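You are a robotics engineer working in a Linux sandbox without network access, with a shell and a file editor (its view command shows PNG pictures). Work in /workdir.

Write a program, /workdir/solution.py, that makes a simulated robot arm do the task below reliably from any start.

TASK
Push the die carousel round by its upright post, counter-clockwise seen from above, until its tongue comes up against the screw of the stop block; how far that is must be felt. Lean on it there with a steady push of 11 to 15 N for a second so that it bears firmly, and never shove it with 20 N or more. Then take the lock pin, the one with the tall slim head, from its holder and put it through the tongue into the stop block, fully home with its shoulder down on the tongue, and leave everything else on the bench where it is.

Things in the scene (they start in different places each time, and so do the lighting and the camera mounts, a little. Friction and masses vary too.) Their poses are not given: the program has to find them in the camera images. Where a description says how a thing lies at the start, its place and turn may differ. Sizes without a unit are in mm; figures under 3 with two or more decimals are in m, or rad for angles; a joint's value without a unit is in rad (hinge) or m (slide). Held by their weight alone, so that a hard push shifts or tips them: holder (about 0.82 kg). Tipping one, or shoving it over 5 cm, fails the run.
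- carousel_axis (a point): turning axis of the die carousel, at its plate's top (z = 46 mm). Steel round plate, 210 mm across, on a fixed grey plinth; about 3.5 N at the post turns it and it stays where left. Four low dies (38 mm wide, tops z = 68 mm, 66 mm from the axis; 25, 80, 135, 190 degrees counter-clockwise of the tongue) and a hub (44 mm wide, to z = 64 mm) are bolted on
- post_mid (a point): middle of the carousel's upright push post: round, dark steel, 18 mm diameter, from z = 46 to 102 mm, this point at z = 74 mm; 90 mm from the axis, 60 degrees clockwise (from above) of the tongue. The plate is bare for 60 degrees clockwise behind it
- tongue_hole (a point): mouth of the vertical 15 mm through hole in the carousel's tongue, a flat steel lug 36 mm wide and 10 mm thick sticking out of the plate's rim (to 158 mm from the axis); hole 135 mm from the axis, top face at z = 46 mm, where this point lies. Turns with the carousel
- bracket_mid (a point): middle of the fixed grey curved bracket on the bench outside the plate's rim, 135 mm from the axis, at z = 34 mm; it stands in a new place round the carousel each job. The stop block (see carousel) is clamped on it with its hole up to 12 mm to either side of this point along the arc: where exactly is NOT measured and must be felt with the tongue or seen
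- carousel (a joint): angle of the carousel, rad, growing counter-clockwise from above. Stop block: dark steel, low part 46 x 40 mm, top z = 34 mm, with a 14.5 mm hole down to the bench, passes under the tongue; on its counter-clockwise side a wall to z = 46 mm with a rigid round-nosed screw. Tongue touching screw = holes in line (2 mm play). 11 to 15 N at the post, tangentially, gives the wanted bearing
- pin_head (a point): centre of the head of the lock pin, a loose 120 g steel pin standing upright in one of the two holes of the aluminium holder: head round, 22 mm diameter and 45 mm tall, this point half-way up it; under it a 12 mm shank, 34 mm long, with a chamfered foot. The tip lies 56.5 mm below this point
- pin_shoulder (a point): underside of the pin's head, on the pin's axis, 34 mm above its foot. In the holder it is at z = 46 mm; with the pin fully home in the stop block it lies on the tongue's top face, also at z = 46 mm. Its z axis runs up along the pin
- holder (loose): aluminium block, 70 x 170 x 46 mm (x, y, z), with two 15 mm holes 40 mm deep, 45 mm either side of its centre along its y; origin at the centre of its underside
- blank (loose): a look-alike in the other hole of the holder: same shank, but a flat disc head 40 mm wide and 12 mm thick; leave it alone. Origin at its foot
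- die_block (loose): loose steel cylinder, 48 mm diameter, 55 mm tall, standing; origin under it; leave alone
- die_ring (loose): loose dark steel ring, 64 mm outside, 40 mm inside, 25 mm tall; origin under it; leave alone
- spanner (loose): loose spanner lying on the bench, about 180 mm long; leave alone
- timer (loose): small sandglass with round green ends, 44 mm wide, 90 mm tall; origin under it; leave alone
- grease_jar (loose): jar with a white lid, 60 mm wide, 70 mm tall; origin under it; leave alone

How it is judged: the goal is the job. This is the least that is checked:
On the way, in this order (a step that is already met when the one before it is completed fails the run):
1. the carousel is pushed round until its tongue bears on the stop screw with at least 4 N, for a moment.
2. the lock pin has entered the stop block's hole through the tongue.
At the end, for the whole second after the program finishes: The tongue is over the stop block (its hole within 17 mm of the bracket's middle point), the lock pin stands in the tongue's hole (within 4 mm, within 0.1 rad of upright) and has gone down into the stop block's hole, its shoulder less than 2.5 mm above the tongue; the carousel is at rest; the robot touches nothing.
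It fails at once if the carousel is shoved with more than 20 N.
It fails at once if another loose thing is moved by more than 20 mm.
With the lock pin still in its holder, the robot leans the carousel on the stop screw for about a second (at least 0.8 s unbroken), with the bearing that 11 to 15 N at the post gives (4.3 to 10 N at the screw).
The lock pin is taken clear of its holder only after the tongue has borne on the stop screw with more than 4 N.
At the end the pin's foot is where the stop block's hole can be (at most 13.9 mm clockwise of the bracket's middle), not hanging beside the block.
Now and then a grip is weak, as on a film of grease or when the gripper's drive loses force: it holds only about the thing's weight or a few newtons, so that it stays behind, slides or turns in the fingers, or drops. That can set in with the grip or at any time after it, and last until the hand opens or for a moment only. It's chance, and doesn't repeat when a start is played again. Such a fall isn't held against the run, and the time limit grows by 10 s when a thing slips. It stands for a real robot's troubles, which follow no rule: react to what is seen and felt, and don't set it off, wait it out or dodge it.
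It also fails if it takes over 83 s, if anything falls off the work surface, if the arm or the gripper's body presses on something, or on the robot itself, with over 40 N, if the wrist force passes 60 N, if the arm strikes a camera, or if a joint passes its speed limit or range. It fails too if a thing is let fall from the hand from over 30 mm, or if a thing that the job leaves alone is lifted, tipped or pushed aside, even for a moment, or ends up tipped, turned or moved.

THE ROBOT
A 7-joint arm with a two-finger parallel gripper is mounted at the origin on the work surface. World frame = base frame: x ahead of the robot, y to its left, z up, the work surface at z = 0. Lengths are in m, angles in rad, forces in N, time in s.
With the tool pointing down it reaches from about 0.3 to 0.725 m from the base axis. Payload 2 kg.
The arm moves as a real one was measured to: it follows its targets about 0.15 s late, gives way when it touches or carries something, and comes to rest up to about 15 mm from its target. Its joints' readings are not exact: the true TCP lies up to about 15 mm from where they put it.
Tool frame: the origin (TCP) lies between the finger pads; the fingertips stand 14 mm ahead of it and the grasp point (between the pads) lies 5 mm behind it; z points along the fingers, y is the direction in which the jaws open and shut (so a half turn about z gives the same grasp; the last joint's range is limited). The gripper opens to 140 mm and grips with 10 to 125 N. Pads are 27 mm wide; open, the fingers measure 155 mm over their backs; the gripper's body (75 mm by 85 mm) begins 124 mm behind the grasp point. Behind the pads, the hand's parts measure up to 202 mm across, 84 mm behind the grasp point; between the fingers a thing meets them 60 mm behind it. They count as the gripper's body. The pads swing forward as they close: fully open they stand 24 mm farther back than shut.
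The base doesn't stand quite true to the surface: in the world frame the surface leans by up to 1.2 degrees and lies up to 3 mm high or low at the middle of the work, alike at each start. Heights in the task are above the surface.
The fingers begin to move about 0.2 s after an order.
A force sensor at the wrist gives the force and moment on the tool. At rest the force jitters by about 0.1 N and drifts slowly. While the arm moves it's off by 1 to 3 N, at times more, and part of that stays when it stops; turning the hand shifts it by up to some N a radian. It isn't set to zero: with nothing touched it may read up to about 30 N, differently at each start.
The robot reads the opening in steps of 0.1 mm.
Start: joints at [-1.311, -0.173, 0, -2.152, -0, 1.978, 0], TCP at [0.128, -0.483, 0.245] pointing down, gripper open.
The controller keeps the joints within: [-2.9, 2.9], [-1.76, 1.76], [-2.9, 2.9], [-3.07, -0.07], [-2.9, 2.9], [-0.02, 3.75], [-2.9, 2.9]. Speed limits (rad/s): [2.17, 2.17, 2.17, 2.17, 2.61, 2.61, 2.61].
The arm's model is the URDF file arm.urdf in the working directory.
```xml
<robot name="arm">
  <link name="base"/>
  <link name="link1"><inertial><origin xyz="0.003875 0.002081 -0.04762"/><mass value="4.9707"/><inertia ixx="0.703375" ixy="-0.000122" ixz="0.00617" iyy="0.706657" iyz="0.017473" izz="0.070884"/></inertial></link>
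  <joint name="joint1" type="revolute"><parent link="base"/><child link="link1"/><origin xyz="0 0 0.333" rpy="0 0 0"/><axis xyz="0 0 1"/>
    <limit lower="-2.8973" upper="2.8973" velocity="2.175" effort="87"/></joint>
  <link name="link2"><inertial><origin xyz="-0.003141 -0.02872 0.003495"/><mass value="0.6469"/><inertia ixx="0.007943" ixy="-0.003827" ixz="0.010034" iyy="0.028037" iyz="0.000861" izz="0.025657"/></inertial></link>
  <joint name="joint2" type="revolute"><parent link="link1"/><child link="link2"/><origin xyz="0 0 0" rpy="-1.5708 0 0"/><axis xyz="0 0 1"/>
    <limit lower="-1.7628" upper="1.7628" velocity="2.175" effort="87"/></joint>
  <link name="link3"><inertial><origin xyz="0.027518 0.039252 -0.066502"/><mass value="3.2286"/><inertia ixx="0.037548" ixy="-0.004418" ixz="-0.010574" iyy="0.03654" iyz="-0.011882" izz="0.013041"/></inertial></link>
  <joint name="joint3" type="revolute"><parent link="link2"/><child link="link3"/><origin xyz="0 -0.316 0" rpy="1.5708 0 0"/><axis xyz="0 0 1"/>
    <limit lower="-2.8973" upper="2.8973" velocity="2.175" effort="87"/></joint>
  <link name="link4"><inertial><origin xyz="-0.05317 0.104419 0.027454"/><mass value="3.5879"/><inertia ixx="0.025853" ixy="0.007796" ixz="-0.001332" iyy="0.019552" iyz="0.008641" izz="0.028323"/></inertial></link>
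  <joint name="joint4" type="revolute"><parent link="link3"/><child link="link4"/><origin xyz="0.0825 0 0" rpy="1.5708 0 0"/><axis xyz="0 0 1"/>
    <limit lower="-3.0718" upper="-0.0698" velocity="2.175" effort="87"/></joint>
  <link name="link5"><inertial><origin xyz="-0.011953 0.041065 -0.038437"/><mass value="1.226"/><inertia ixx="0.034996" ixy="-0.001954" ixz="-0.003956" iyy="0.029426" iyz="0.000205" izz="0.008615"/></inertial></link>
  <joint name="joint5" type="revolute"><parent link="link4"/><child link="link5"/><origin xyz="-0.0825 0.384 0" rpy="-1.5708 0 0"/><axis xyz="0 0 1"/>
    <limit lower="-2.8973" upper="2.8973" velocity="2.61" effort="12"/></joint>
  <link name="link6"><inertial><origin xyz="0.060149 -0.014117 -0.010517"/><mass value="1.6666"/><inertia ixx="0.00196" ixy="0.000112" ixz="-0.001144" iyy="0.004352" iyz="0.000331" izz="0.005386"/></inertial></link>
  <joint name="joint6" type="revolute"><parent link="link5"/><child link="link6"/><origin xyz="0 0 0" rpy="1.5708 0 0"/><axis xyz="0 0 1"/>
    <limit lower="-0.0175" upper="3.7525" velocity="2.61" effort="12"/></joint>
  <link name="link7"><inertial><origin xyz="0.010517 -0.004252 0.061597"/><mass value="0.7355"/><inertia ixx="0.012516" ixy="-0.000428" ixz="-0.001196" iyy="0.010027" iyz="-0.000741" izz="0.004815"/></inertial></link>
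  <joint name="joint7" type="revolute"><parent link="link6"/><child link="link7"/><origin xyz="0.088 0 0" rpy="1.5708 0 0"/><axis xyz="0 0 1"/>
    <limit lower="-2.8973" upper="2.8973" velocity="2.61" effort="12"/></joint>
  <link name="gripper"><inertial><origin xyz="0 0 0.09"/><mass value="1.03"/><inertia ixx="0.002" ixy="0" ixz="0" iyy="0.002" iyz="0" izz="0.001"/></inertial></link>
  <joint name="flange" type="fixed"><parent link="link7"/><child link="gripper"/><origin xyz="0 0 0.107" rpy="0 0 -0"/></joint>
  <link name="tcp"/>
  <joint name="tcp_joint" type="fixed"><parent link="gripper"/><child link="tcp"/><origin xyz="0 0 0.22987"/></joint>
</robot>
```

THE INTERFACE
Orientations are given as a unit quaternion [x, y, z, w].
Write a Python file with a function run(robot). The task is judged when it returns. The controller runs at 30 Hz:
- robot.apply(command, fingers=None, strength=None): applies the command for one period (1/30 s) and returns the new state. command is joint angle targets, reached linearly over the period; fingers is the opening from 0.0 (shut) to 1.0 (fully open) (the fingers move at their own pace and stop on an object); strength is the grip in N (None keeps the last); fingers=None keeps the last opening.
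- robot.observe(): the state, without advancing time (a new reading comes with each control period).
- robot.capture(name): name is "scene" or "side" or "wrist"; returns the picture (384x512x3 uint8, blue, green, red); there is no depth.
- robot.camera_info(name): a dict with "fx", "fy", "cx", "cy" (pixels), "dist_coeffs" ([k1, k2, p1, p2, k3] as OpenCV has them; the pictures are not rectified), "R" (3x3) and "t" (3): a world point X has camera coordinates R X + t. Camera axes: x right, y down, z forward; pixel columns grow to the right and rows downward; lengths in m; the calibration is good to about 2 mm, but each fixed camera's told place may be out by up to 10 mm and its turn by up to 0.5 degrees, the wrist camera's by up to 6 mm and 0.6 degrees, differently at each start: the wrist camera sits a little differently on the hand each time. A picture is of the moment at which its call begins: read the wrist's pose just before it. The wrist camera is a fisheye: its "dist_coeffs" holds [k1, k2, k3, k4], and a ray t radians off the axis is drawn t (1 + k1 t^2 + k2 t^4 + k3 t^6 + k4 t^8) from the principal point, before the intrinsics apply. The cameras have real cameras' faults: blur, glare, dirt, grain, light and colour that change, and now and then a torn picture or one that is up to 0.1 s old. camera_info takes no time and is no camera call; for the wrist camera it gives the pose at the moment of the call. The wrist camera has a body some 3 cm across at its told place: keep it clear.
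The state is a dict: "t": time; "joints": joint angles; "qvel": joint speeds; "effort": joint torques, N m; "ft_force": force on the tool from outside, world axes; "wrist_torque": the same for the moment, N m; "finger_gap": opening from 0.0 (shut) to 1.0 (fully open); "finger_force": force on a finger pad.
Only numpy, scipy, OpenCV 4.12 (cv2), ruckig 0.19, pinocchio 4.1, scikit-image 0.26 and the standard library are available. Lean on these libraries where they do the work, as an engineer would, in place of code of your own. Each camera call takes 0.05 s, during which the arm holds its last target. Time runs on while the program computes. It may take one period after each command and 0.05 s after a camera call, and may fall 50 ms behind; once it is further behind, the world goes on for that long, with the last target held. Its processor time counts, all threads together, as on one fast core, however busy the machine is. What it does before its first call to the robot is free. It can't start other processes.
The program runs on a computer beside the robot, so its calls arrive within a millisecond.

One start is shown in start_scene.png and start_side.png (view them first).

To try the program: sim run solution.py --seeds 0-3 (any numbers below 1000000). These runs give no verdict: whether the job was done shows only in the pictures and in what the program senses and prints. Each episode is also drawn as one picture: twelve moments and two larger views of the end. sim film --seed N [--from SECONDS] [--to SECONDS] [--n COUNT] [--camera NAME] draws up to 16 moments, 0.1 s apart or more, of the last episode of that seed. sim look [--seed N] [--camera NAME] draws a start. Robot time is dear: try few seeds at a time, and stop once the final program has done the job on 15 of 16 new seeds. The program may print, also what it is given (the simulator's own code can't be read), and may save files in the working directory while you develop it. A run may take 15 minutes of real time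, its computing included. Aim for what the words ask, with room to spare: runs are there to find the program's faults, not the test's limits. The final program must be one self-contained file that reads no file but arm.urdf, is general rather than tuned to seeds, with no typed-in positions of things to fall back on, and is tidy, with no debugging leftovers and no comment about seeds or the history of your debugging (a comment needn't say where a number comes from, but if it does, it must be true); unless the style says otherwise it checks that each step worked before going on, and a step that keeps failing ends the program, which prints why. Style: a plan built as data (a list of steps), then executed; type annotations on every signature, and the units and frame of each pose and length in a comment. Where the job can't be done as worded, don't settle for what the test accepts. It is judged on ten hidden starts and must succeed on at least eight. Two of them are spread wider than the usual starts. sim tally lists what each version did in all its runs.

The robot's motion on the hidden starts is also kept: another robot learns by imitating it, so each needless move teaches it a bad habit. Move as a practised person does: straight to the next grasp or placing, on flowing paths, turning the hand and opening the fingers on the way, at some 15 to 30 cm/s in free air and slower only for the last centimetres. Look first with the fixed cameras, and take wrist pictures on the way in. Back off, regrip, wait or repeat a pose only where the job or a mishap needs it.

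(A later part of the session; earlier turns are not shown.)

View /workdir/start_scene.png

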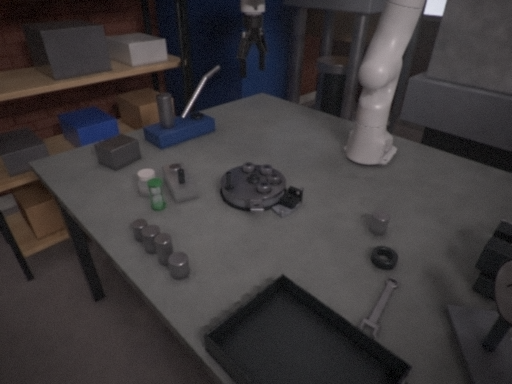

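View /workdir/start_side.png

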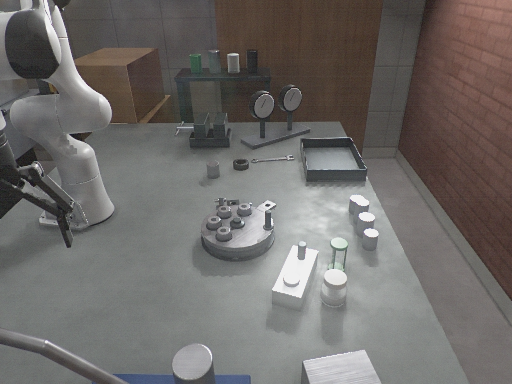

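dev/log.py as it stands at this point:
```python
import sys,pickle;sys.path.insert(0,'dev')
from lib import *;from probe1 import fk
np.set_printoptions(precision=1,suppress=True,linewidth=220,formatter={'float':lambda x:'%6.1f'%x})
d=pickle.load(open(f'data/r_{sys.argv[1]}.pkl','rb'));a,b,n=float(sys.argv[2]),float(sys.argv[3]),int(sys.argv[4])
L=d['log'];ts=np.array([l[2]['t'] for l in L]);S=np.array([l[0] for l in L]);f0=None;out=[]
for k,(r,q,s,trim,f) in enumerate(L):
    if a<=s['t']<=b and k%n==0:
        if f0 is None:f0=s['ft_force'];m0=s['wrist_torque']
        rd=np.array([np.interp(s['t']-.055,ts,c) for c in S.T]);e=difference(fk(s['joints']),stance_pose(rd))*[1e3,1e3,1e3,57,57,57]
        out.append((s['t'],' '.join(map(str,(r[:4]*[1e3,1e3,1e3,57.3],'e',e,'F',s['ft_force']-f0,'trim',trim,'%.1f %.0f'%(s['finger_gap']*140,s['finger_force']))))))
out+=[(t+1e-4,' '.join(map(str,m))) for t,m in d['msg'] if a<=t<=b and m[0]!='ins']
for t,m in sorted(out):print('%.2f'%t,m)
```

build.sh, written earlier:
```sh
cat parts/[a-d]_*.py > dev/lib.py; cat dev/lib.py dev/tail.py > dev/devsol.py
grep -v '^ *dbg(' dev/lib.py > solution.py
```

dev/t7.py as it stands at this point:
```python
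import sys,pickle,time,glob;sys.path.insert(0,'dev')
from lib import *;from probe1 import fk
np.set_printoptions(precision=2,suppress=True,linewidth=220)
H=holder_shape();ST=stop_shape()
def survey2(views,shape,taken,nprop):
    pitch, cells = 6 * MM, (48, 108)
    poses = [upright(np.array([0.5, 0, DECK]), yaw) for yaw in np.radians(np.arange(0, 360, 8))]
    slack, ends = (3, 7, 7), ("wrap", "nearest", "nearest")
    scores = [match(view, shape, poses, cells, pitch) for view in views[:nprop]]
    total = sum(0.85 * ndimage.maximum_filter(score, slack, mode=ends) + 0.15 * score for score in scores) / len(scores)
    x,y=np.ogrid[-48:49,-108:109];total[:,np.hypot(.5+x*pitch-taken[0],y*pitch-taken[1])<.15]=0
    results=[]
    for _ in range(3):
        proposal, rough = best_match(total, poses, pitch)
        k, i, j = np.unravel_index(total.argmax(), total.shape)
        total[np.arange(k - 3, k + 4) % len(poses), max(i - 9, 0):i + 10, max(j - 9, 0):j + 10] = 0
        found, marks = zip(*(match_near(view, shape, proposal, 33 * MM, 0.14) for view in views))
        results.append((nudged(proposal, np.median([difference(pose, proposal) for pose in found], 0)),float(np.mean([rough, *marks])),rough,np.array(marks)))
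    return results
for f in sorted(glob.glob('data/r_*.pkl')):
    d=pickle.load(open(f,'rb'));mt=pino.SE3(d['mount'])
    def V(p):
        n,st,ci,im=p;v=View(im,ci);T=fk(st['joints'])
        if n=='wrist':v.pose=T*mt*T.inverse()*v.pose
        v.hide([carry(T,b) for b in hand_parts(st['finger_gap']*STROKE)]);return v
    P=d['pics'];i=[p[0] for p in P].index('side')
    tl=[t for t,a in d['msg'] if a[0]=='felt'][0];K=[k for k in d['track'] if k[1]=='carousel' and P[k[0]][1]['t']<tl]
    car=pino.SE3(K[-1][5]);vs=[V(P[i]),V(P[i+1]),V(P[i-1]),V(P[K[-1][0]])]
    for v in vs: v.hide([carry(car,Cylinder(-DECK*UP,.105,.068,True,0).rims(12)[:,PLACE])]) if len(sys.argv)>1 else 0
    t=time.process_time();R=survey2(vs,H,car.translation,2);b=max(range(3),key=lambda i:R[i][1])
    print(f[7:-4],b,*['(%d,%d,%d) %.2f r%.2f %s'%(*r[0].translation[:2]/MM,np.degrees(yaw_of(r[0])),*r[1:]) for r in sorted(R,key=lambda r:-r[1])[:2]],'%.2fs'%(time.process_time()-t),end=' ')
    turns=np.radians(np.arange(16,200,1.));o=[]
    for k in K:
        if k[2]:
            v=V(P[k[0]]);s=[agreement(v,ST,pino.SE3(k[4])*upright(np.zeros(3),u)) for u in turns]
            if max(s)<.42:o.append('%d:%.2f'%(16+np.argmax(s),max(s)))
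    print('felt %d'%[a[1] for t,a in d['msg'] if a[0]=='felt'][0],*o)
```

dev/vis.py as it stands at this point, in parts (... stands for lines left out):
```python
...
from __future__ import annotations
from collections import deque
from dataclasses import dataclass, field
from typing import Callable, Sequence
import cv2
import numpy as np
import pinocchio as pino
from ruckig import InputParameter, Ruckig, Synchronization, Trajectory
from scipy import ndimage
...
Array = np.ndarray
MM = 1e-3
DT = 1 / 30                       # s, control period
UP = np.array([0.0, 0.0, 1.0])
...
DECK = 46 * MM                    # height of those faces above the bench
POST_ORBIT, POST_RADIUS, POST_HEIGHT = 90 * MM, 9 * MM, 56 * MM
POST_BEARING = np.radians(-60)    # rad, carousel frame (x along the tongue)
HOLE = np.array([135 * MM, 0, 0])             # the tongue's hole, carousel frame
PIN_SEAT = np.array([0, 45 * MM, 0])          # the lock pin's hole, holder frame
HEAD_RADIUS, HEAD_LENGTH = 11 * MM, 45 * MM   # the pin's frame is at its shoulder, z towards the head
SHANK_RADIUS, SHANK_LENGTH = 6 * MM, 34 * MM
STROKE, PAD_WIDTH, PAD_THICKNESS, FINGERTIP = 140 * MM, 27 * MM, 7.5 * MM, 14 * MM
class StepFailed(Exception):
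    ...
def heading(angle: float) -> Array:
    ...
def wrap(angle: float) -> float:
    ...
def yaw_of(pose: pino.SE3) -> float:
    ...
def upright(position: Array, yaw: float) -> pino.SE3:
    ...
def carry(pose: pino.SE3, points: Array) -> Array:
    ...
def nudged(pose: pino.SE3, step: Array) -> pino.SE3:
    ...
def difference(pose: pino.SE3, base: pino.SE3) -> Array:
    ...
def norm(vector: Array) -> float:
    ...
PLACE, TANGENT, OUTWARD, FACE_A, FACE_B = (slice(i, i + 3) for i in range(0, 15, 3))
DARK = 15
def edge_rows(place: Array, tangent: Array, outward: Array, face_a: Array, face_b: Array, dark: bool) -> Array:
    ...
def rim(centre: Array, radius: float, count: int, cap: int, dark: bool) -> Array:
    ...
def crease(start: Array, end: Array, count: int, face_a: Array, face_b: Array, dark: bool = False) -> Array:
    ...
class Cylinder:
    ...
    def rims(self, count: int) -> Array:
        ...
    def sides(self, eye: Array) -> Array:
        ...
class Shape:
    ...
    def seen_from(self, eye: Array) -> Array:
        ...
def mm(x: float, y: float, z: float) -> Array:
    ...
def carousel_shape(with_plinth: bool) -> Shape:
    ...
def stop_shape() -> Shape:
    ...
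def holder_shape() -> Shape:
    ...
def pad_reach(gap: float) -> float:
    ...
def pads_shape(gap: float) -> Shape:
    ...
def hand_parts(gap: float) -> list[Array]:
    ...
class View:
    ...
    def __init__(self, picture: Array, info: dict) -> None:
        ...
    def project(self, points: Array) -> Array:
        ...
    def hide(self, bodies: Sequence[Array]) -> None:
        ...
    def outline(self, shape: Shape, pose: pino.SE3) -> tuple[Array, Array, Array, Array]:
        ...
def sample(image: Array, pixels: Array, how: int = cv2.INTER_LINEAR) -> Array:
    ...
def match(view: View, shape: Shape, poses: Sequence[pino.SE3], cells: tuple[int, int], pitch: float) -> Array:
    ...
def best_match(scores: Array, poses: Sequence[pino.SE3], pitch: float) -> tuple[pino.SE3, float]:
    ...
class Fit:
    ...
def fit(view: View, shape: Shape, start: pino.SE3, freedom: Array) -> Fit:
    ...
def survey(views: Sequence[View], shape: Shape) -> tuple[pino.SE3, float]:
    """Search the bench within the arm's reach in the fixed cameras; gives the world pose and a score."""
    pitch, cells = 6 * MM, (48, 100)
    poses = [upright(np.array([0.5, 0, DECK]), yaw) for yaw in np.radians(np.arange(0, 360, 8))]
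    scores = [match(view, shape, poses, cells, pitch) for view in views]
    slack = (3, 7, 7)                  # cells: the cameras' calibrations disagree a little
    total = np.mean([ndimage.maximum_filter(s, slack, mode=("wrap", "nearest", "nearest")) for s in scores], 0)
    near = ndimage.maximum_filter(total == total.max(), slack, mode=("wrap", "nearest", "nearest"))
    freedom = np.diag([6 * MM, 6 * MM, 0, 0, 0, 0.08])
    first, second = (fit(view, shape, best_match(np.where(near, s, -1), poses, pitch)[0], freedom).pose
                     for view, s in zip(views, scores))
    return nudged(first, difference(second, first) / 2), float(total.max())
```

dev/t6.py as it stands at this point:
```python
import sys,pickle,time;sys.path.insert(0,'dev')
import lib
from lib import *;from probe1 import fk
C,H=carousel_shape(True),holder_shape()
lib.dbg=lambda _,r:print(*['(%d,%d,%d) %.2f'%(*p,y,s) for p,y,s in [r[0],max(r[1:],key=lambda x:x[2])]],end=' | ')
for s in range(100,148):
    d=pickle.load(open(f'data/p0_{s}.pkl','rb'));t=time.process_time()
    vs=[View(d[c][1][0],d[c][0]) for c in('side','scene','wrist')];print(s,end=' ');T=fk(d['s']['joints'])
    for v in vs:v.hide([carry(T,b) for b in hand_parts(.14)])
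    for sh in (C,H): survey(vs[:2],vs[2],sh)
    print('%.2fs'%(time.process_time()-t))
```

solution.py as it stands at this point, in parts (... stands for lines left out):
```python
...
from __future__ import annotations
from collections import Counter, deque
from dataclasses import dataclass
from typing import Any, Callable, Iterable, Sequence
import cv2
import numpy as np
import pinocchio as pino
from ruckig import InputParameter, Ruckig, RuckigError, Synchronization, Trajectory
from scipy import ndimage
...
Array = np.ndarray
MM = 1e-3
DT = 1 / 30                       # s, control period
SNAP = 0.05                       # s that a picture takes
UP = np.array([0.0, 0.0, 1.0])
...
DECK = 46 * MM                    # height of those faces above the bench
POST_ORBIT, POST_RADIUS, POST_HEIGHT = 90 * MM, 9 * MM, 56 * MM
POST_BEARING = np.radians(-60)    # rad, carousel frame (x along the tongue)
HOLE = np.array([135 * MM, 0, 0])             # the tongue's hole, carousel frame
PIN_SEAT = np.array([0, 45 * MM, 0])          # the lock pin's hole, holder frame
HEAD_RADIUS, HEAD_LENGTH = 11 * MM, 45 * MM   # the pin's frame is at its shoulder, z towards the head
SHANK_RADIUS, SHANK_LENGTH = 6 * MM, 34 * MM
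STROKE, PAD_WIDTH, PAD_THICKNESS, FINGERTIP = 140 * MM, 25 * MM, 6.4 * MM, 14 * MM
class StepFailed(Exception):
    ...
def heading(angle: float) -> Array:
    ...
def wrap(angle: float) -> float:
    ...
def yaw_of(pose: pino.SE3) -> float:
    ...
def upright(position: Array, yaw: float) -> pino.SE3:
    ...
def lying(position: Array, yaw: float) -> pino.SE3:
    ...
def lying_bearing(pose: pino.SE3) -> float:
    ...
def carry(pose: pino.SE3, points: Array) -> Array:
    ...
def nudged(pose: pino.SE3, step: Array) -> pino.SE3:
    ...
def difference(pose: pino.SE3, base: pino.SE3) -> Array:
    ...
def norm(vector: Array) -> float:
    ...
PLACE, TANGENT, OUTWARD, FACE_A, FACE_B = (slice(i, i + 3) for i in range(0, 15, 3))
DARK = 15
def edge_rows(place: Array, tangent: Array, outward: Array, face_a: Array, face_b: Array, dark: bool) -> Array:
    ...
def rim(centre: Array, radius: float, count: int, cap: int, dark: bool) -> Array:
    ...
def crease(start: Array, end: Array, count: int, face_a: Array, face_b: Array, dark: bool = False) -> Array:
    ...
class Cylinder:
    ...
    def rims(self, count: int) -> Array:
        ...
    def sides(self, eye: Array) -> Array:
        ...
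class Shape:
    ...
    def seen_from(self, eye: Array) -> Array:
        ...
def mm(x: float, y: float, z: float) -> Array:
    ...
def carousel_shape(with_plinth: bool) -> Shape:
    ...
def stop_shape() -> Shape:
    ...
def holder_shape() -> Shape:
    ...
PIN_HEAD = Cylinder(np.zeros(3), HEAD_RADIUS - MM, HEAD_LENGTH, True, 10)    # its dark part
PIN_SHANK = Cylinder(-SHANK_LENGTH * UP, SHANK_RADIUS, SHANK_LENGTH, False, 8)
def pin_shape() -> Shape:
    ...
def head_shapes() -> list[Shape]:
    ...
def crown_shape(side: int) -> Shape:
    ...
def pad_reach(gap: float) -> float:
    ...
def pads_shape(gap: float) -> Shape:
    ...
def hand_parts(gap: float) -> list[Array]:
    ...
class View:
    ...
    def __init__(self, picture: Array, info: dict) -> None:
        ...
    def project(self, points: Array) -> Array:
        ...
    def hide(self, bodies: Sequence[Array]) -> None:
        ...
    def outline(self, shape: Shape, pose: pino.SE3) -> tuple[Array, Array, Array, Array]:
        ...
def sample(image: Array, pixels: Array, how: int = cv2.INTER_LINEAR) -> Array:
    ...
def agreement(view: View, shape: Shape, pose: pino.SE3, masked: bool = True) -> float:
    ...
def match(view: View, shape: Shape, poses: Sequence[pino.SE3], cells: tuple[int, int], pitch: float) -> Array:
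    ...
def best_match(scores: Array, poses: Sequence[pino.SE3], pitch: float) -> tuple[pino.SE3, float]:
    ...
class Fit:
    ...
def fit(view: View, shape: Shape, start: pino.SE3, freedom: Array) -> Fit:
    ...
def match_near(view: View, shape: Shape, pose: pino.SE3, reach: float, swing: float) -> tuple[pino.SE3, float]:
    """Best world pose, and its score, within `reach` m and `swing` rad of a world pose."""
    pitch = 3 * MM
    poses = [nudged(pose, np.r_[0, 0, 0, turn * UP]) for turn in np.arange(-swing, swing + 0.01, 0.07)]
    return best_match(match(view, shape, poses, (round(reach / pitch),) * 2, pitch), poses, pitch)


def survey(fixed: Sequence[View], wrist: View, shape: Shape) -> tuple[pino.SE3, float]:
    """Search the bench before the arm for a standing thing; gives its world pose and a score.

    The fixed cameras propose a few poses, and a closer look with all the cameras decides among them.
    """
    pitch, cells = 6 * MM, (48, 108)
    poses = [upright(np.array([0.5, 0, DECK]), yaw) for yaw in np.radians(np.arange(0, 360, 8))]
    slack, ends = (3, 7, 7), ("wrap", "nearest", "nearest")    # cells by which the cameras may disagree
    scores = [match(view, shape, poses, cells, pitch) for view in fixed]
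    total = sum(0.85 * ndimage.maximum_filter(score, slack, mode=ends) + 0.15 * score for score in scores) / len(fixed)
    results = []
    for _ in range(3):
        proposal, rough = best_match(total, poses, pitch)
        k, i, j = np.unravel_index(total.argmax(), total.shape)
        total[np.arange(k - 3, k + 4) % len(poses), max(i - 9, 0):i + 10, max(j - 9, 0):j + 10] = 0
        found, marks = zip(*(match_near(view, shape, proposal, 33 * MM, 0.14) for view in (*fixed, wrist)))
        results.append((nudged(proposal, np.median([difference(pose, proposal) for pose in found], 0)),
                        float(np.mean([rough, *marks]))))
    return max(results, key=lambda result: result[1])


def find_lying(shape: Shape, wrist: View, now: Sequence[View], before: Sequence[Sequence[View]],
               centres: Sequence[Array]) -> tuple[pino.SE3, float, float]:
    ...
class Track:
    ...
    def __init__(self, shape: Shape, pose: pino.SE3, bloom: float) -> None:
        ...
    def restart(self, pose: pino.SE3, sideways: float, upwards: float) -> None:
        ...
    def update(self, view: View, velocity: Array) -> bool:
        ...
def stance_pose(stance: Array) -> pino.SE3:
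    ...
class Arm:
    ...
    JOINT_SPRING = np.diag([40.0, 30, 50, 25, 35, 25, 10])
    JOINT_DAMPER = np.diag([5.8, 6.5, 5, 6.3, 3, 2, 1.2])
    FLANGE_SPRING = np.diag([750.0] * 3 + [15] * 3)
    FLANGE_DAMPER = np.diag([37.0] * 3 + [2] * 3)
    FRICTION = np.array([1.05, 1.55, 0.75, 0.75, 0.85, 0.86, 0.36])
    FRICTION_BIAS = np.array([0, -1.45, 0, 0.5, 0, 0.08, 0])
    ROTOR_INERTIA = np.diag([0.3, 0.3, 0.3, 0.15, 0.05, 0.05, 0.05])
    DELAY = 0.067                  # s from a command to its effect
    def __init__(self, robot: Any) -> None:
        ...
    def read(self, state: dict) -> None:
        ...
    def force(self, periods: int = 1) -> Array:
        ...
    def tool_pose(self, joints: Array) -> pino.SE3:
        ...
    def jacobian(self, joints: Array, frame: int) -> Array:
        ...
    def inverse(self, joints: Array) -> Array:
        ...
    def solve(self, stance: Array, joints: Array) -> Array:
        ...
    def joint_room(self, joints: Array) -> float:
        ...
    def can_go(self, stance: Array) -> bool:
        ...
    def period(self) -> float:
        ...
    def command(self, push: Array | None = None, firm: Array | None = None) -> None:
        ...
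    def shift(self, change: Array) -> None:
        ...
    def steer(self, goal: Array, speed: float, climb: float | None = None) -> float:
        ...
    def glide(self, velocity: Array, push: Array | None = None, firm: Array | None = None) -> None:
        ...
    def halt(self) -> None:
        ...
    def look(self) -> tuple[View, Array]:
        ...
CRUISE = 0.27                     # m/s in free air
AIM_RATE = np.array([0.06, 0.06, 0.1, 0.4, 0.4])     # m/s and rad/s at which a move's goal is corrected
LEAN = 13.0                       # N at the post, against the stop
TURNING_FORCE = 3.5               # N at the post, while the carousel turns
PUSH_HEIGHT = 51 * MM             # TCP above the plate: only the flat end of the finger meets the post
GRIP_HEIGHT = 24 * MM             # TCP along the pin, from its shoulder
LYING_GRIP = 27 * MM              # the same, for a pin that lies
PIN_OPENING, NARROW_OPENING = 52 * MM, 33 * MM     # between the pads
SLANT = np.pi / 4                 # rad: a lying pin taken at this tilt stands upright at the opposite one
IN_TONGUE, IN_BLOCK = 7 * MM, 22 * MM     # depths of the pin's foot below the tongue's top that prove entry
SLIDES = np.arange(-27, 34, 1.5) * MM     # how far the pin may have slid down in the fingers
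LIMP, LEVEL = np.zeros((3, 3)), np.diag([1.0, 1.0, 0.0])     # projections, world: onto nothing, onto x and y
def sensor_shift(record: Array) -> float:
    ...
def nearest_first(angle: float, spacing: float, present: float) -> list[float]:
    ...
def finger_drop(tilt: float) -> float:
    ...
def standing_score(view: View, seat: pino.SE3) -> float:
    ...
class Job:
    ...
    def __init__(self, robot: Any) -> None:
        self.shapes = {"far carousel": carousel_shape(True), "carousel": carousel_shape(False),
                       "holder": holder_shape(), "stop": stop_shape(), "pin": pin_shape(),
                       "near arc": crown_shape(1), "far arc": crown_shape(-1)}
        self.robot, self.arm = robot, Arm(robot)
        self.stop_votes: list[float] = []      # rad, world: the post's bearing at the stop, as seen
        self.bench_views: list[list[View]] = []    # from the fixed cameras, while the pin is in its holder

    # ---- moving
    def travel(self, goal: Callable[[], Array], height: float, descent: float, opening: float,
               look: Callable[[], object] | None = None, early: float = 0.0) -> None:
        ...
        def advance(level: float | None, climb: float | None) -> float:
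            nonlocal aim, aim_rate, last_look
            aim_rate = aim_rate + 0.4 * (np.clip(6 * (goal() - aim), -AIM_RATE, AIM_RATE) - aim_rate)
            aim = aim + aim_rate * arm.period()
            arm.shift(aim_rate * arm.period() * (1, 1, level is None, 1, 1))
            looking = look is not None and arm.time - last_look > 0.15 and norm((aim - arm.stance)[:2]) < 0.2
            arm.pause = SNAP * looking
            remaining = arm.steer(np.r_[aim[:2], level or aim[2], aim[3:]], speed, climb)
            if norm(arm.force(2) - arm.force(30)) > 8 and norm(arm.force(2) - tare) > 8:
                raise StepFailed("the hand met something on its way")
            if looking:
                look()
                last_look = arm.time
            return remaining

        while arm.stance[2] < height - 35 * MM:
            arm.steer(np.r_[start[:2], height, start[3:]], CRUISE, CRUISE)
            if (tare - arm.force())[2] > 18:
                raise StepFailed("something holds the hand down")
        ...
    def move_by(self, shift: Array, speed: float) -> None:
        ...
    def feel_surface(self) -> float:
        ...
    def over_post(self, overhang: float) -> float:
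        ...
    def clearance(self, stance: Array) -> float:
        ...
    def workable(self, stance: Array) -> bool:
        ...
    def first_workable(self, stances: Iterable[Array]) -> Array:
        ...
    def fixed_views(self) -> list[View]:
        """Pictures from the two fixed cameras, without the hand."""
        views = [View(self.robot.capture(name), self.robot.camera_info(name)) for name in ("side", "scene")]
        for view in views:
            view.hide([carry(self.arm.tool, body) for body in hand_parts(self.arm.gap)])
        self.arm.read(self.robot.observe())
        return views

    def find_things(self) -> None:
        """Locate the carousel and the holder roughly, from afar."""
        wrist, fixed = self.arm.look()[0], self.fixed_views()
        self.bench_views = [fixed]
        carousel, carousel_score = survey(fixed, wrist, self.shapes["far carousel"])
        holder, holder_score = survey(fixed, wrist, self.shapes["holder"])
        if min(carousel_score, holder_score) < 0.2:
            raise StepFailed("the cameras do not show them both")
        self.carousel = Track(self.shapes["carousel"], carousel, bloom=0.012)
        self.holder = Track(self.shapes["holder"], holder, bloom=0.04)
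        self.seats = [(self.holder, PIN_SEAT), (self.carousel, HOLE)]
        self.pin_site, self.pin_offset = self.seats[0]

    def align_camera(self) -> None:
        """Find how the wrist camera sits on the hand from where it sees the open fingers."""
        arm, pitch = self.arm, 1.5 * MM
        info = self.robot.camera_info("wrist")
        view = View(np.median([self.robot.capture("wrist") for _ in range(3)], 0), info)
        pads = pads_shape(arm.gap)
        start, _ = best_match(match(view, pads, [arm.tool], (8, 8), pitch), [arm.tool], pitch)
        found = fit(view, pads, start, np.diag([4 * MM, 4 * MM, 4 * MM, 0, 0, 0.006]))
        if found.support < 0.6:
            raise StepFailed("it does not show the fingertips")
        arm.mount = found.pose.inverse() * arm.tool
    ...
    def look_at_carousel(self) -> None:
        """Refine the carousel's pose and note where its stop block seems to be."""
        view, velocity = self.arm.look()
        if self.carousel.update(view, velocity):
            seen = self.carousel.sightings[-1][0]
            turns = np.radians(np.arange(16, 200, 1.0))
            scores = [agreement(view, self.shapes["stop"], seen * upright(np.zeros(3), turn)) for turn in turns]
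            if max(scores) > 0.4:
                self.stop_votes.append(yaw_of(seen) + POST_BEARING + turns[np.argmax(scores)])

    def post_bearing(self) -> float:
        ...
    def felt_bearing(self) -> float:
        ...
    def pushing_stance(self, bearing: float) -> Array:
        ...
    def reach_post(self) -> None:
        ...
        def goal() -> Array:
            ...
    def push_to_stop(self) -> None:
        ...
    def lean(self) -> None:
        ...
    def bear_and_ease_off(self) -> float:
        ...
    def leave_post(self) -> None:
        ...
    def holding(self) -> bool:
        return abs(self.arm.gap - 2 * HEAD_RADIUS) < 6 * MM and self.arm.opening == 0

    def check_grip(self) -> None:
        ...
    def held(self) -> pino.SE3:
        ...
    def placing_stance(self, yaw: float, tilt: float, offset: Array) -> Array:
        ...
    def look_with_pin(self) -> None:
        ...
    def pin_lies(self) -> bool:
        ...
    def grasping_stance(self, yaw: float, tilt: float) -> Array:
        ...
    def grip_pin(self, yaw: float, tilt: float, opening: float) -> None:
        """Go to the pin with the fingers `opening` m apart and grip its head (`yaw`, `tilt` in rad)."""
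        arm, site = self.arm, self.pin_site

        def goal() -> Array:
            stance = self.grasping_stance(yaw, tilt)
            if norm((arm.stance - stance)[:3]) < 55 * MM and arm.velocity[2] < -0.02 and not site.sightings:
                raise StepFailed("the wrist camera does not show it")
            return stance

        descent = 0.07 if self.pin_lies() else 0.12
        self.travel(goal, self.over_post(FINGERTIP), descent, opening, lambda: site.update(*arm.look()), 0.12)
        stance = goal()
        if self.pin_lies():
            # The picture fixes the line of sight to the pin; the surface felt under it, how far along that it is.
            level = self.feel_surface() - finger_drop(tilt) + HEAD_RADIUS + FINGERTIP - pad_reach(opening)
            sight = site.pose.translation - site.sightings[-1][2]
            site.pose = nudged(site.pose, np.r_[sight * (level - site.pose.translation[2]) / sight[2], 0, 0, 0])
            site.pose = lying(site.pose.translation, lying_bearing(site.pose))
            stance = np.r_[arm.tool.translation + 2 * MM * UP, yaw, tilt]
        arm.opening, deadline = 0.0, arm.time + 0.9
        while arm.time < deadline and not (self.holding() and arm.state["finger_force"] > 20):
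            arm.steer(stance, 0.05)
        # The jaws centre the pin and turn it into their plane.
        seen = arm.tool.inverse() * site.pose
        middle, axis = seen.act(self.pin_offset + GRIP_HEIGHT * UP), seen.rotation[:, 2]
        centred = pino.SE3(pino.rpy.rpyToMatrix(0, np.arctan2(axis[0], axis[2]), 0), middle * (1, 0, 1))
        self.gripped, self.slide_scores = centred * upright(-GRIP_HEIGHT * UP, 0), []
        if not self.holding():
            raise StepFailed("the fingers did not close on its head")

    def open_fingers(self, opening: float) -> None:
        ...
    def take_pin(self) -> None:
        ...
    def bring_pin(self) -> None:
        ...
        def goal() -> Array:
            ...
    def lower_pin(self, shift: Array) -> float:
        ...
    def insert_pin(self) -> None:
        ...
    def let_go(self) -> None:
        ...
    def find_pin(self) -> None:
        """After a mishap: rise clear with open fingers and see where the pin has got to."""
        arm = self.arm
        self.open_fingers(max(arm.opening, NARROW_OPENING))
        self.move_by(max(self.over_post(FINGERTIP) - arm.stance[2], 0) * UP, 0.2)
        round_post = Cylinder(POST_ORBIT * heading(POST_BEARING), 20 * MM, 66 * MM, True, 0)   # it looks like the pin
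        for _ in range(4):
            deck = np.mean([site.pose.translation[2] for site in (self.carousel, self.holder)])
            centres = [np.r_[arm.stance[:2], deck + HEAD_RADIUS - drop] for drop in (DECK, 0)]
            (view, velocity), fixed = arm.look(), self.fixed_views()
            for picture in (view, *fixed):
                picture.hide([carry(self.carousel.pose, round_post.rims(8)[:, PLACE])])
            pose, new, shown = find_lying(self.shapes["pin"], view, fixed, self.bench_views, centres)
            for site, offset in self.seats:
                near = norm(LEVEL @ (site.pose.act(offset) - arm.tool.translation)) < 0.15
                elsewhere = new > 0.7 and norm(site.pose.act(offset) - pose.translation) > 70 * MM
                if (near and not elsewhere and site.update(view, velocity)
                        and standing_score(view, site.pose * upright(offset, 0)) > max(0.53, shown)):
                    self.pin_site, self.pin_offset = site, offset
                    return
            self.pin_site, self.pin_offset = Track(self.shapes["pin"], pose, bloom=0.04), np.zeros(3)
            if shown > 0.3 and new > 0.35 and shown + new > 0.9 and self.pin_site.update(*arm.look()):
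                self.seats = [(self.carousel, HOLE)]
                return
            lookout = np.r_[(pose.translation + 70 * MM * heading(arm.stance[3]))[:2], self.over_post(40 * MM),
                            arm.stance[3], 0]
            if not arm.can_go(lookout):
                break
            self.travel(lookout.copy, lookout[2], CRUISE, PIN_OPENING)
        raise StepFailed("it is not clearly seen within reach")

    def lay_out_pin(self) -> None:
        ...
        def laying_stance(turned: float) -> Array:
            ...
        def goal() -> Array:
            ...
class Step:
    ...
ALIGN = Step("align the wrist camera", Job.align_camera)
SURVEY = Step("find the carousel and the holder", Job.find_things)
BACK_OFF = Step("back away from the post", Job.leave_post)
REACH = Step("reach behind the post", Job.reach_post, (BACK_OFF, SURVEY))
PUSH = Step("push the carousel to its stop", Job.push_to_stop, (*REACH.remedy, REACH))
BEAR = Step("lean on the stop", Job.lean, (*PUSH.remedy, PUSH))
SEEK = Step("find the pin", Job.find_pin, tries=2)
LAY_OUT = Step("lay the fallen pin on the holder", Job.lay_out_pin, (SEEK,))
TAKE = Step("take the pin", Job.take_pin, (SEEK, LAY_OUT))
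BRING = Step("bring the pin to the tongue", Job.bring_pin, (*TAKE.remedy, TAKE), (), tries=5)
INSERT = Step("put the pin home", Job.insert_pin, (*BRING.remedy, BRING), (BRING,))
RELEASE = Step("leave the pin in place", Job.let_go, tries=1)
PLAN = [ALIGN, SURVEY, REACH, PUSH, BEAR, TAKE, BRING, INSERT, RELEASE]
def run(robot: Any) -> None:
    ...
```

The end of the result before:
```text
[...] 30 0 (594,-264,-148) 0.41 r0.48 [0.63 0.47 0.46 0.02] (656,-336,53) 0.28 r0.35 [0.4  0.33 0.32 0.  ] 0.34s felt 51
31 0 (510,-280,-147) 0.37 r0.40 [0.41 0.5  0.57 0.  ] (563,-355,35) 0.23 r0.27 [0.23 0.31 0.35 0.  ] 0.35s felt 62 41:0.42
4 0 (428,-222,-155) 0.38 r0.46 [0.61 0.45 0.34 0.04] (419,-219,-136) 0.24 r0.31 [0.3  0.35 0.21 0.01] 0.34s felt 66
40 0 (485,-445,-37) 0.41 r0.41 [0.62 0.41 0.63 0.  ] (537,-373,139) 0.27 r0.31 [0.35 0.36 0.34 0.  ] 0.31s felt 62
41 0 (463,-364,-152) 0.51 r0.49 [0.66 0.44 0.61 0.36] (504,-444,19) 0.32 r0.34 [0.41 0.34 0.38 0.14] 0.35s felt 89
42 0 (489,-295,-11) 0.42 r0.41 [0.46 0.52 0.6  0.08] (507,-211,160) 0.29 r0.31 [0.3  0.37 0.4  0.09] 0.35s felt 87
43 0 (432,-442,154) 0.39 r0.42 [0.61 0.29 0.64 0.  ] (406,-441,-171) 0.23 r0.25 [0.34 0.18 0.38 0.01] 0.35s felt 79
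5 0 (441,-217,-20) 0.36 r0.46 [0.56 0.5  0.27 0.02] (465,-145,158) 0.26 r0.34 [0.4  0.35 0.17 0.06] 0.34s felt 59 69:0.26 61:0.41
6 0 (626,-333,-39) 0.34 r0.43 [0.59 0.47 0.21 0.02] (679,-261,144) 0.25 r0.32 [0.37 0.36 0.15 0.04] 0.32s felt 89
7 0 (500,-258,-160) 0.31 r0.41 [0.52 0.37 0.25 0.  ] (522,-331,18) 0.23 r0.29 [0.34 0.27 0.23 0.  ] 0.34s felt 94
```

```bash
cd /workdir && python3 dev/log.py 207 10.5 12.6 2 | cut -c1-200; python3 - <<'E'
import pickle,glob,numpy as np
for f in sorted(glob.glob('data/r_*.pkl')):
    d=pickle.load(open(f,'rb'));g=np.array([l[2]['finger_gap']*140 for l in d['log']]);c=np.array([l[4] for l in d['log']])
    k=(c[8:]==0)&(abs(g[8:]-g[:-8])<.5)&(g[8:]>10)&(g[8:]<29)
    if k.any():print(f[7:-4],'%.1f-%.1f'%(g[8:][k].min(),g[8:][k].max()),end=' | ')
E
sed -i 's/vs=\[V(P\[i\]),V(P\[i+1\]),V(P\[i-1\]),V(P\[K\[-1\]\[0\]\])\]/vs=[V(P[i]),V(P[i+1]),V(P[i-1])]/; s/car.translation,2)/car.translation,3)/' dev/t7.py; echo; python3 dev/t7.py | cut -c1-125 | head -24
```

```text
10.53 [ 597.8 -161.1   69.8   23.2] e [   0.1    0.1    0.6    0.0   -0.1   -0.1] F [   0.0    0.0    0.0] trim [   0.6   -0.5   -0.8] 29.9 10
10.57 STEP bring the pin to the tongue
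10.57 grip 26.335 48.62815260887146 [  -0.1   -0.6    1.1] [   0.0    0.0   -1.0] 0.4049378643981757
10.60 [ 597.8 -161.1   69.8   23.2] e [   0.2   -0.3    1.0   -0.1   -0.1   -0.0] F [  -5.4    8.5    1.9] trim [   0.6   -0.4   -1.0] 26.3 49
10.67 [ 597.8 -161.1   70.6   23.2] e [   0.2   -0.3    0.9   -0.1   -0.1   -0.0] F [  -5.3    8.7    1.3] trim [   0.5   -0.4   -1.1] 26.3 49
10.73 [ 597.8 -161.1   73.6   23.2] e [   0.2   -0.3   -0.1   -0.1   -0.0   -0.0] F [  -2.6    8.6   -5.3] trim [   0.5   -0.3   -1.3] 26.3 49
10.80 [ 597.8 -161.1   80.1   23.2] e [   0.3   -0.2   -3.4   -0.1   -0.1   -0.1] F [  -1.0    7.3  -14.2] trim [   0.5   -0.3   -1.2] 26.3 49
10.87 [ 597.8 -161.1   90.0   23.2] e [   0.4   -0.2  -10.0   -0.1   -0.0   -0.1] F [   1.2    6.3  -25.1] trim [   0.4   -0.2   -1.1] 26.2 50
10.93 [ 597.8 -161.1   97.0   23.2] e [   0.6   -0.3  -19.3   -0.0   -0.0   -0.0] F [   4.0    4.9  -41.1] trim [   0.3   -0.2   -0.9] 26.1 50
11.00 [ 597.8 -161.1  100.4   23.2] e [   0.4   -0.3  -25.5   -0.0    0.0   -0.0] F [   3.8    5.1  -42.4] trim [   0.1   -0.1   -0.7] 26.0 51
11.07 [ 597.8 -161.1  102.1   23.2] e [   0.4   -0.3  -28.5   -0.0    0.0   -0.0] F [   4.5    4.7  -45.1] trim [  -0.0    0.0   -0.6] 26.0 51
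11.13 [ 597.8 -161.1  102.9   23.2] e [   0.4   -0.3  -30.0   -0.0    0.0   -0.0] F [   4.5    4.8  -45.1] trim [  -0.2    0.2   -0.4] 26.0 51
11.20 [ 597.8 -161.1  103.4   23.2] e [   0.4   -0.3  -30.7   -0.0    0.0   -0.0] F [   4.5    4.7  -45.0] trim [  -0.4    0.3   -0.2] 26.0 51
11.27 [ 597.9 -161.2  103.1   23.2] e [   0.4   -0.3  -31.1   -0.0    0.0   -0.0] F [   4.3    4.7  -44.0] trim [  -0.5    0.4   -0.1] 26.0 51
11.33 [ 597.9 -161.2  100.5   23.2] e [   0.3   -0.2  -30.6   -0.0    0.0   -0.0] F [   3.8    4.8  -40.1] trim [  -0.7    0.5    0.1] 26.0 51
11.40 [ 598.0 -161.2   95.2   23.2] e [   0.1   -0.1  -27.8    0.0    0.1   -0.0] F [   2.8    5.0  -34.1] trim [  -0.8    0.6    0.3] 26.0 51
11.47 [ 598.0 -161.3   88.3   23.2] e [   0.0   -0.1  -22.3    0.0    0.1   -0.0] F [   1.9    5.2  -28.8] trim [  -0.9    0.6    0.4] 26.0 51
11.53 [ 598.1 -161.3   81.3   23.2] e [  -0.1   -0.0  -15.5    0.0    0.1   -0.0] F [   0.9    5.4  -22.8] trim [  -0.9    0.6    0.6] 26.0 51
11.60 [ 598.1 -161.3   75.8   23.2] e [  -0.3    0.0   -9.0    0.0    0.1   -0.0] F [   1.1    5.3  -18.4] trim [  -0.9    0.6    0.8] 26.0 52
11.67 [ 598.2 -161.4   73.0   23.2] e [  -0.5    0.1   -4.0    0.0    0.1   -0.0] F [   1.4    5.2  -16.7] trim [  -0.8    0.6    0.9] 26.0 52
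11.73 [ 598.2 -161.4   72.3   23.2] e [  -0.6    0.2   -1.7    0.0    0.1   -0.0] F [   1.5    5.1  -15.1] trim [  -0.7    0.6    1.1] 26.0 52
11.77 STEP bring the pin to the tongue
11.80 [ 598.2 -161.4   72.3   23.2] e [  -0.6    0.2   -1.2    0.0    0.1   -0.0] F [   1.3    5.1  -13.2] trim [  -0.6    0.6    1.3] 26.0 52
11.87 [ 598.2 -161.4   73.1   23.2] e [  -0.7    0.2   -1.3    0.0    0.1   -0.0] F [   1.1    5.3  -12.5] trim [  -0.5    0.5    1.4] 26.0 52
11.93 [ 598.2 -161.4   76.2   23.2] e [  -0.6    0.2   -2.4    0.0    0.1   -0.0] F [   0.6    5.5  -14.0] trim [  -0.4    0.5    1.6] 26.0 52
12.00 [ 598.2 -161.4   82.6   23.2] e [  -0.3    0.1   -5.7    0.0    0.1   -0.0] F [  -0.5    5.9  -18.8] trim [  -0.3    0.5    1.8] 26.0 51
12.07 [ 598.2 -161.4   92.5   23.2] e [  -0.2    0.0  -12.4    0.0    0.1   -0.0] F [   1.5    5.6  -30.0] trim [  -0.3    0.5    1.9] 26.0 51
12.13 [ 598.2 -161.4  103.6   23.2] e [   0.1   -0.0  -22.4    0.0    0.1   -0.0] F [   4.4    4.9  -46.3] trim [  -0.4    0.5    2.1] 26.0 51
12.20 [ 598.2 -161.4  109.1   23.2] e [  -0.1   -0.1  -32.0    0.0    0.2   -0.1] F [   5.5    3.8  -56.2] trim [  -0.5    0.6    2.3] 25.9 51
12.27 [ 598.2 -161.4  111.9   23.2] e [  -0.0   -0.1  -36.9    0.1    0.2   -0.1] F [   5.7    4.0  -59.1] trim [  -0.7    0.7    2.4] 25.9 51
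12.33 [ 598.2 -161.4  113.2   23.2] e [  -0.0   -0.1  -39.3    0.1    0.2   -0.1] F [   5.5    3.9  -59.7] trim [  -0.8    0.8    2.6] 25.9 51
12.40 [ 598.2 -161.4  113.9   23.2] e [  -0.0   -0.1  -40.5    0.1    0.3   -0.1] F [   5.6    3.9  -59.8] trim [  -1.0    1.0    2.8] 25.9 51
12.47 [ 598.2 -161.4  114.2   23.2] e [  -0.0   -0.1  -41.2    0.1    0.3   -0.1] F [   5.8    3.9  -59.6] trim [  -1.2    1.1    2.9] 25.9 51
12.53 [ 598.2 -161.4  113.0   23.2] e [  -0.1   -0.1  -41.4    0.1    0.3   -0.1] F [   5.4    3.9  -57.2] trim [  -1.3    1.2    3.0] 25.9 51
12.60 [ 598.2 -161.4  108.9   23.2] e [  -0.2   -0.0  -39.9    0.1    0.3   -0.1] F [   4.6    4.0  -52.3] trim [  -1.5    1.3    3.0] 25.9 51
1 21.0-21.3 | 124 19.3-19.4 | 125 19.6-19.6 | 126 19.4-19.4 | 127 19.4-20.5 | 128 19.6-19.6 | 129 19.6-19.6 | 130 19.6-19.6 | 131 19.4-19.4 | 14 17.7-19.4 | 15 18.1-19.2 | 16 17.5-19.3 | 17 19.4-19.4 | 18 19.6-19.6 | 19 18.1-23.8 | 2 19.4-19.4 | 20 17.9-23.8 | 207 25.9-26.2 | 208 19.4-19.4 | 21 19.4-23.8 | 22 19.3-23.8 | 23 18.9-23.8 | 24 18.7-18.7 | 25 19.1-19.6 | 26 19.3-19.3 | 27 19.4-23.8 | 28 19.2-23.8 | 3 19.3-20.1 | 30 18.2-18.2 | 31 18.2-18.2 | 4 19.2-19.2 | 40 19.7-19.7 | 41 19.4-19.4 | 42 17.9-23.8 | 43 19.4-19.4 | 5 19.3-19.3 | 6 19.2-19.2 | 7 19.4-20.6 | 
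0 0 (359,-252,-152) 0.47 r0.42 [0.66 0.46 0.33] (392,-336,19) 0.30 r0.28 [0.39 0.33 0.19] 0.47s felt 76
1 0 (524,-471,-40) 0.37 r0.31 [0.6  0.32 0.24] (620,-405,112) 0.28 r0.24 [0.35 0.3  0.22] 0.42s felt 67
124 0 (452,-219,172) 0.54 r0.47 [0.69 0.48 0.51] (440,-309,-20) 0.36 r0.33 [0.45 0.32 0.33] 0.41s felt 61 62:0.41
125 0 (548,-258,0) 0.52 r0.49 [0.52 0.52 0.55] (554,-177,176) 0.36 r0.33 [0.36 0.38 0.35] 0.44s felt 72
126 0 (503,-435,-32) 0.52 r0.44 [0.58 0.44 0.63] (554,-360,144) 0.34 r0.31 [0.32 0.39 0.35] 0.43s felt 73
127 0 (497,-297,8) 0.47 r0.43 [0.45 0.38 0.6 ] (478,-216,-160) 0.32 r0.28 [0.34 0.28 0.39] 0.44s felt 71
128 0 (563,-321,32) 0.46 r0.39 [0.54 0.4  0.52] (518,-243,-151) 0.30 r0.28 [0.31 0.26 0.36] 0.43s felt 78
129 0 (545,-378,27) 0.48 r0.40 [0.54 0.43 0.53] (509,-300,-156) 0.33 r0.29 [0.35 0.29 0.38] 0.42s felt 90
130 0 (392,-405,-15) 0.50 r0.44 [0.52 0.43 0.63] (428,-321,151) 0.33 r0.31 [0.3  0.34 0.38] 0.37s felt 73
131 0 (365,-315,176) 0.53 r0.46 [0.62 0.44 0.58] (362,-402,-3) 0.36 r0.31 [0.41 0.34 0.38] 0.38s felt 74
14 0 (650,-270,175) 0.50 r0.42 [0.6  0.48 0.5 ] (641,-360,-3) 0.35 r0.29 [0.39 0.3  0.4 ] 0.38s felt 76
15 0 (539,-258,-163) 0.50 r0.42 [0.61 0.4  0.58] (521,-267,-144) 0.34 r0.30 [0.32 0.31 0.43] 0.39s felt 73 74:0.36 74:0.40 50
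16 0 (428,-204,24) 0.47 r0.41 [0.52 0.45 0.51] (401,-120,-167) 0.31 r0.29 [0.32 0.3  0.33] 0.39s felt 102
17 0 (518,-291,3) 0.49 r0.43 [0.5  0.46 0.58] (512,-210,-171) 0.36 r0.33 [0.4  0.33 0.39] 0.39s felt 95
18 0 (440,-420,-19) 0.48 r0.40 [0.57 0.37 0.58] (478,-339,152) 0.33 r0.29 [0.41 0.32 0.3 ] 0.42s felt 69
19 0 (422,-432,0) 0.56 r0.49 [0.64 0.45 0.64] (401,-426,-36) 0.35 r0.31 [0.34 0.34 0.41] 0.42s felt 80
2 0 (422,-294,11) 0.45 r0.40 [0.59 0.5  0.3 ] (412,-282,-163) 0.28 r0.25 [0.34 0.27 0.25] 0.46s felt 58
20 0 (584,-423,12) 0.45 r0.38 [0.51 0.36 0.56] (542,-348,-135) 0.29 r0.26 [0.26 0.29 0.37] 0.44s felt 98
207 0 (428,-471,144) 0.32 r0.25 [0.39 0.3  0.34] (475,525,-91) 0.26 r0.22 [0.29 0.19 0.32] 0.44s felt 67 67:0.42
208 0 (440,-201,3) 0.45 r0.39 [0.59 0.4  0.42] (434,-117,-176) 0.33 r0.29 [0.44 0.28 0.3 ] 0.43s felt 95 96:0.38 121:0.32 96:
21 0 (509,-438,168) 0.45 r0.38 [0.6  0.23 0.61] (494,-525,-8) 0.30 r0.26 [0.4  0.19 0.35] 0.43s felt 49
22 0 (428,-378,176) 0.51 r0.43 [0.68 0.26 0.67] (425,-465,0) 0.33 r0.27 [0.43 0.23 0.4 ] 0.45s felt 88
23 0 (469,-450,171) 0.48 r0.39 [0.63 0.35 0.56] (455,-537,-12) 0.31 r0.26 [0.37 0.25 0.34] 0.45s felt 78
24 0 (548,-381,16) 0.49 r0.44 [0.56 0.45 0.52] (527,-294,-167) 0.32 r0.29 [0.38 0.3  0.33] 0.46s felt 96
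```

```bash
cd /workdir && python3 dev/t6.py > /tmp/old.txt; python3 - <<'E'
def sub(f,*pairs):
    s=open(f).read()
    for a,b in pairs:
        assert s.count(a)==1,(a,s.count(a))
        s=s.replace(a,b)
    open(f,'w').write(s)
sub('/workdir/parts/b_vision.py',
('def survey(fixed: Sequence[View], wrist: View, shape: Shape) ->','def survey(views: Sequence[View], shape: Shape, taken: Sequence[Array] = ()) ->'),
('''    The fixed cameras propose a few poses, and a closer look with all the cameras decides among them.
''','''    A coarse search proposes a few poses and a closer look decides among them. There is no room for the
    thing near the places `taken` (m, world) by others.
'''),
('''cells, pitch) for view in fixed]
    total = sum(0.85 * ndimage.maximum_filter(score, slack, mode=ends) + 0.15 * score for score in scores) / len(fixed)
''','''cells, pitch) for view in views]
    total = sum(0.85 * ndimage.maximum_filter(score, slack, mode=ends) + 0.15 * score for score in scores) / len(views)
    places = poses[0].translation[:2] + pitch * (np.moveaxis(np.indices(total.shape[1:]), 0, -1) - cells)
    for place in taken:
        total[:, np.linalg.norm(places - place[:2], axis=2) < 150 * MM] = 0
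'''),
('for view in (*fixed, wrist)))','for view in views))'))
sub('/workdir/parts/d_job.py',
('''    def find_things(self) -> None:
        """Locate the carousel and the holder roughly, from afar."""
        wrist, fixed = self.arm.look()[0], self.fixed_views()
        self.bench_views = [fixed]
        carousel, carousel_score = survey(fixed, wrist, self.shapes["far carousel"])
        holder, holder_score = survey(fixed, wrist, self.shapes["holder"])
        dbg("survey", carousel.translation, yaw_of(carousel), carousel_score, holder.translation, yaw_of(holder), holder_score)
        if min(carousel_score, holder_score) < 0.2:
            raise StepFailed("the cameras do not show them both")
        self.carousel = Track(self.shapes["carousel"], carousel, bloom=0.012)
        self.holder = Track(self.shapes["holder"], holder, bloom=0.04)
''','''    def find_things(self) -> None:
        """Locate the carousel and the holder roughly, from afar."""
        views = [self.arm.look()[0], *self.fixed_views()]
        self.bench_views = [views[1:]]
        pose, score = survey(views, self.shapes["far carousel"])
        dbg("survey", pose.translation, yaw_of(pose), score)
        if score < 0.2:
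            raise StepFailed("the cameras do not show the carousel")
        self.carousel = Track(self.shapes["carousel"], pose, bloom=0.012)
        self.find_holder(views)

    def find_holder(self, views: Sequence[View]) -> None:
        """Locate the holder, with the pin still in it, somewhere clear of the carousel."""
        pose, score = survey(views, self.shapes["holder"], [self.carousel.pose.translation])
        dbg("survey", pose.translation, yaw_of(pose), score)
        if score < 0.2:
            raise StepFailed("the cameras do not show the holder")
        self.holder = Track(self.shapes["holder"], pose, bloom=0.04)
'''),
('''                raise StepFailed("something holds''','''                arm.opening = max(arm.opening, NARROW_OPENING)
                raise StepFailed("something holds'''),
('abs(self.arm.gap - 2 * HEAD_RADIUS) < 6 * MM and','-5 * MM < self.arm.gap - 2 * HEAD_RADIUS < 2 * MM and'),
('''            raise StepFailed("the fingers did not close on its head")
''','''            raise StepFailed("the fingers did not close on its head")
        self.pin_touched = True
'''),
('''while the pin is in its holder
''','''while the pin is in its holder
        self.pin_touched = False
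'''),
('''        round_post = Cyl''','''        if not self.pin_touched:
            self.find_holder([arm.look()[0], *self.bench_views[0]])
            return
        round_post = Cyl'''),
('if max(scores) > 0.4:','if max(scores) > 0.35:'))
sub('/workdir/dev/t6.py',('for sh in (C,H): survey(vs[:2],vs[2],sh)','survey(vs,H,[survey(vs,C)[0].translation])'))
E
sh dev/build.sh; awk 'length>120' solution.py; python3 dev/t6.py > /tmp/new.txt; python3 - <<'E'
import re,numpy as np
R=lambda f:np.array([[float(x) for x in re.findall(r'-?\d+\.?\d*',l)] for l in open(f)])
o,n=R('/tmp/old.txt'),R('/tmp/new.txt')
d=np.abs(o-n);d[:,[3,11]]=np.minimum(d[:,[3,11]],360-d[:,[3,11]]);print(d[:,[1,2,3,9,10,11]].max(0))
for a in(o,n):print(a[:,4].min(),np.sort(a[:,4]-a[:,8])[:4],a[:,12].min(),np.sort(a[:,12]-a[:,16])[:4],a[:,-1].mean())
E
```

```text
[4. 3. 4. 3. 3. 4.]
0.33 [0.07 0.12 0.13 0.14] 0.42 [0.09 0.11 0.12 0.12] 0.8631250000000001
0.39 [0.13 0.13 0.14 0.14] 0.41 [0.11 0.12 0.13 0.14] 1.0764583333333333
```

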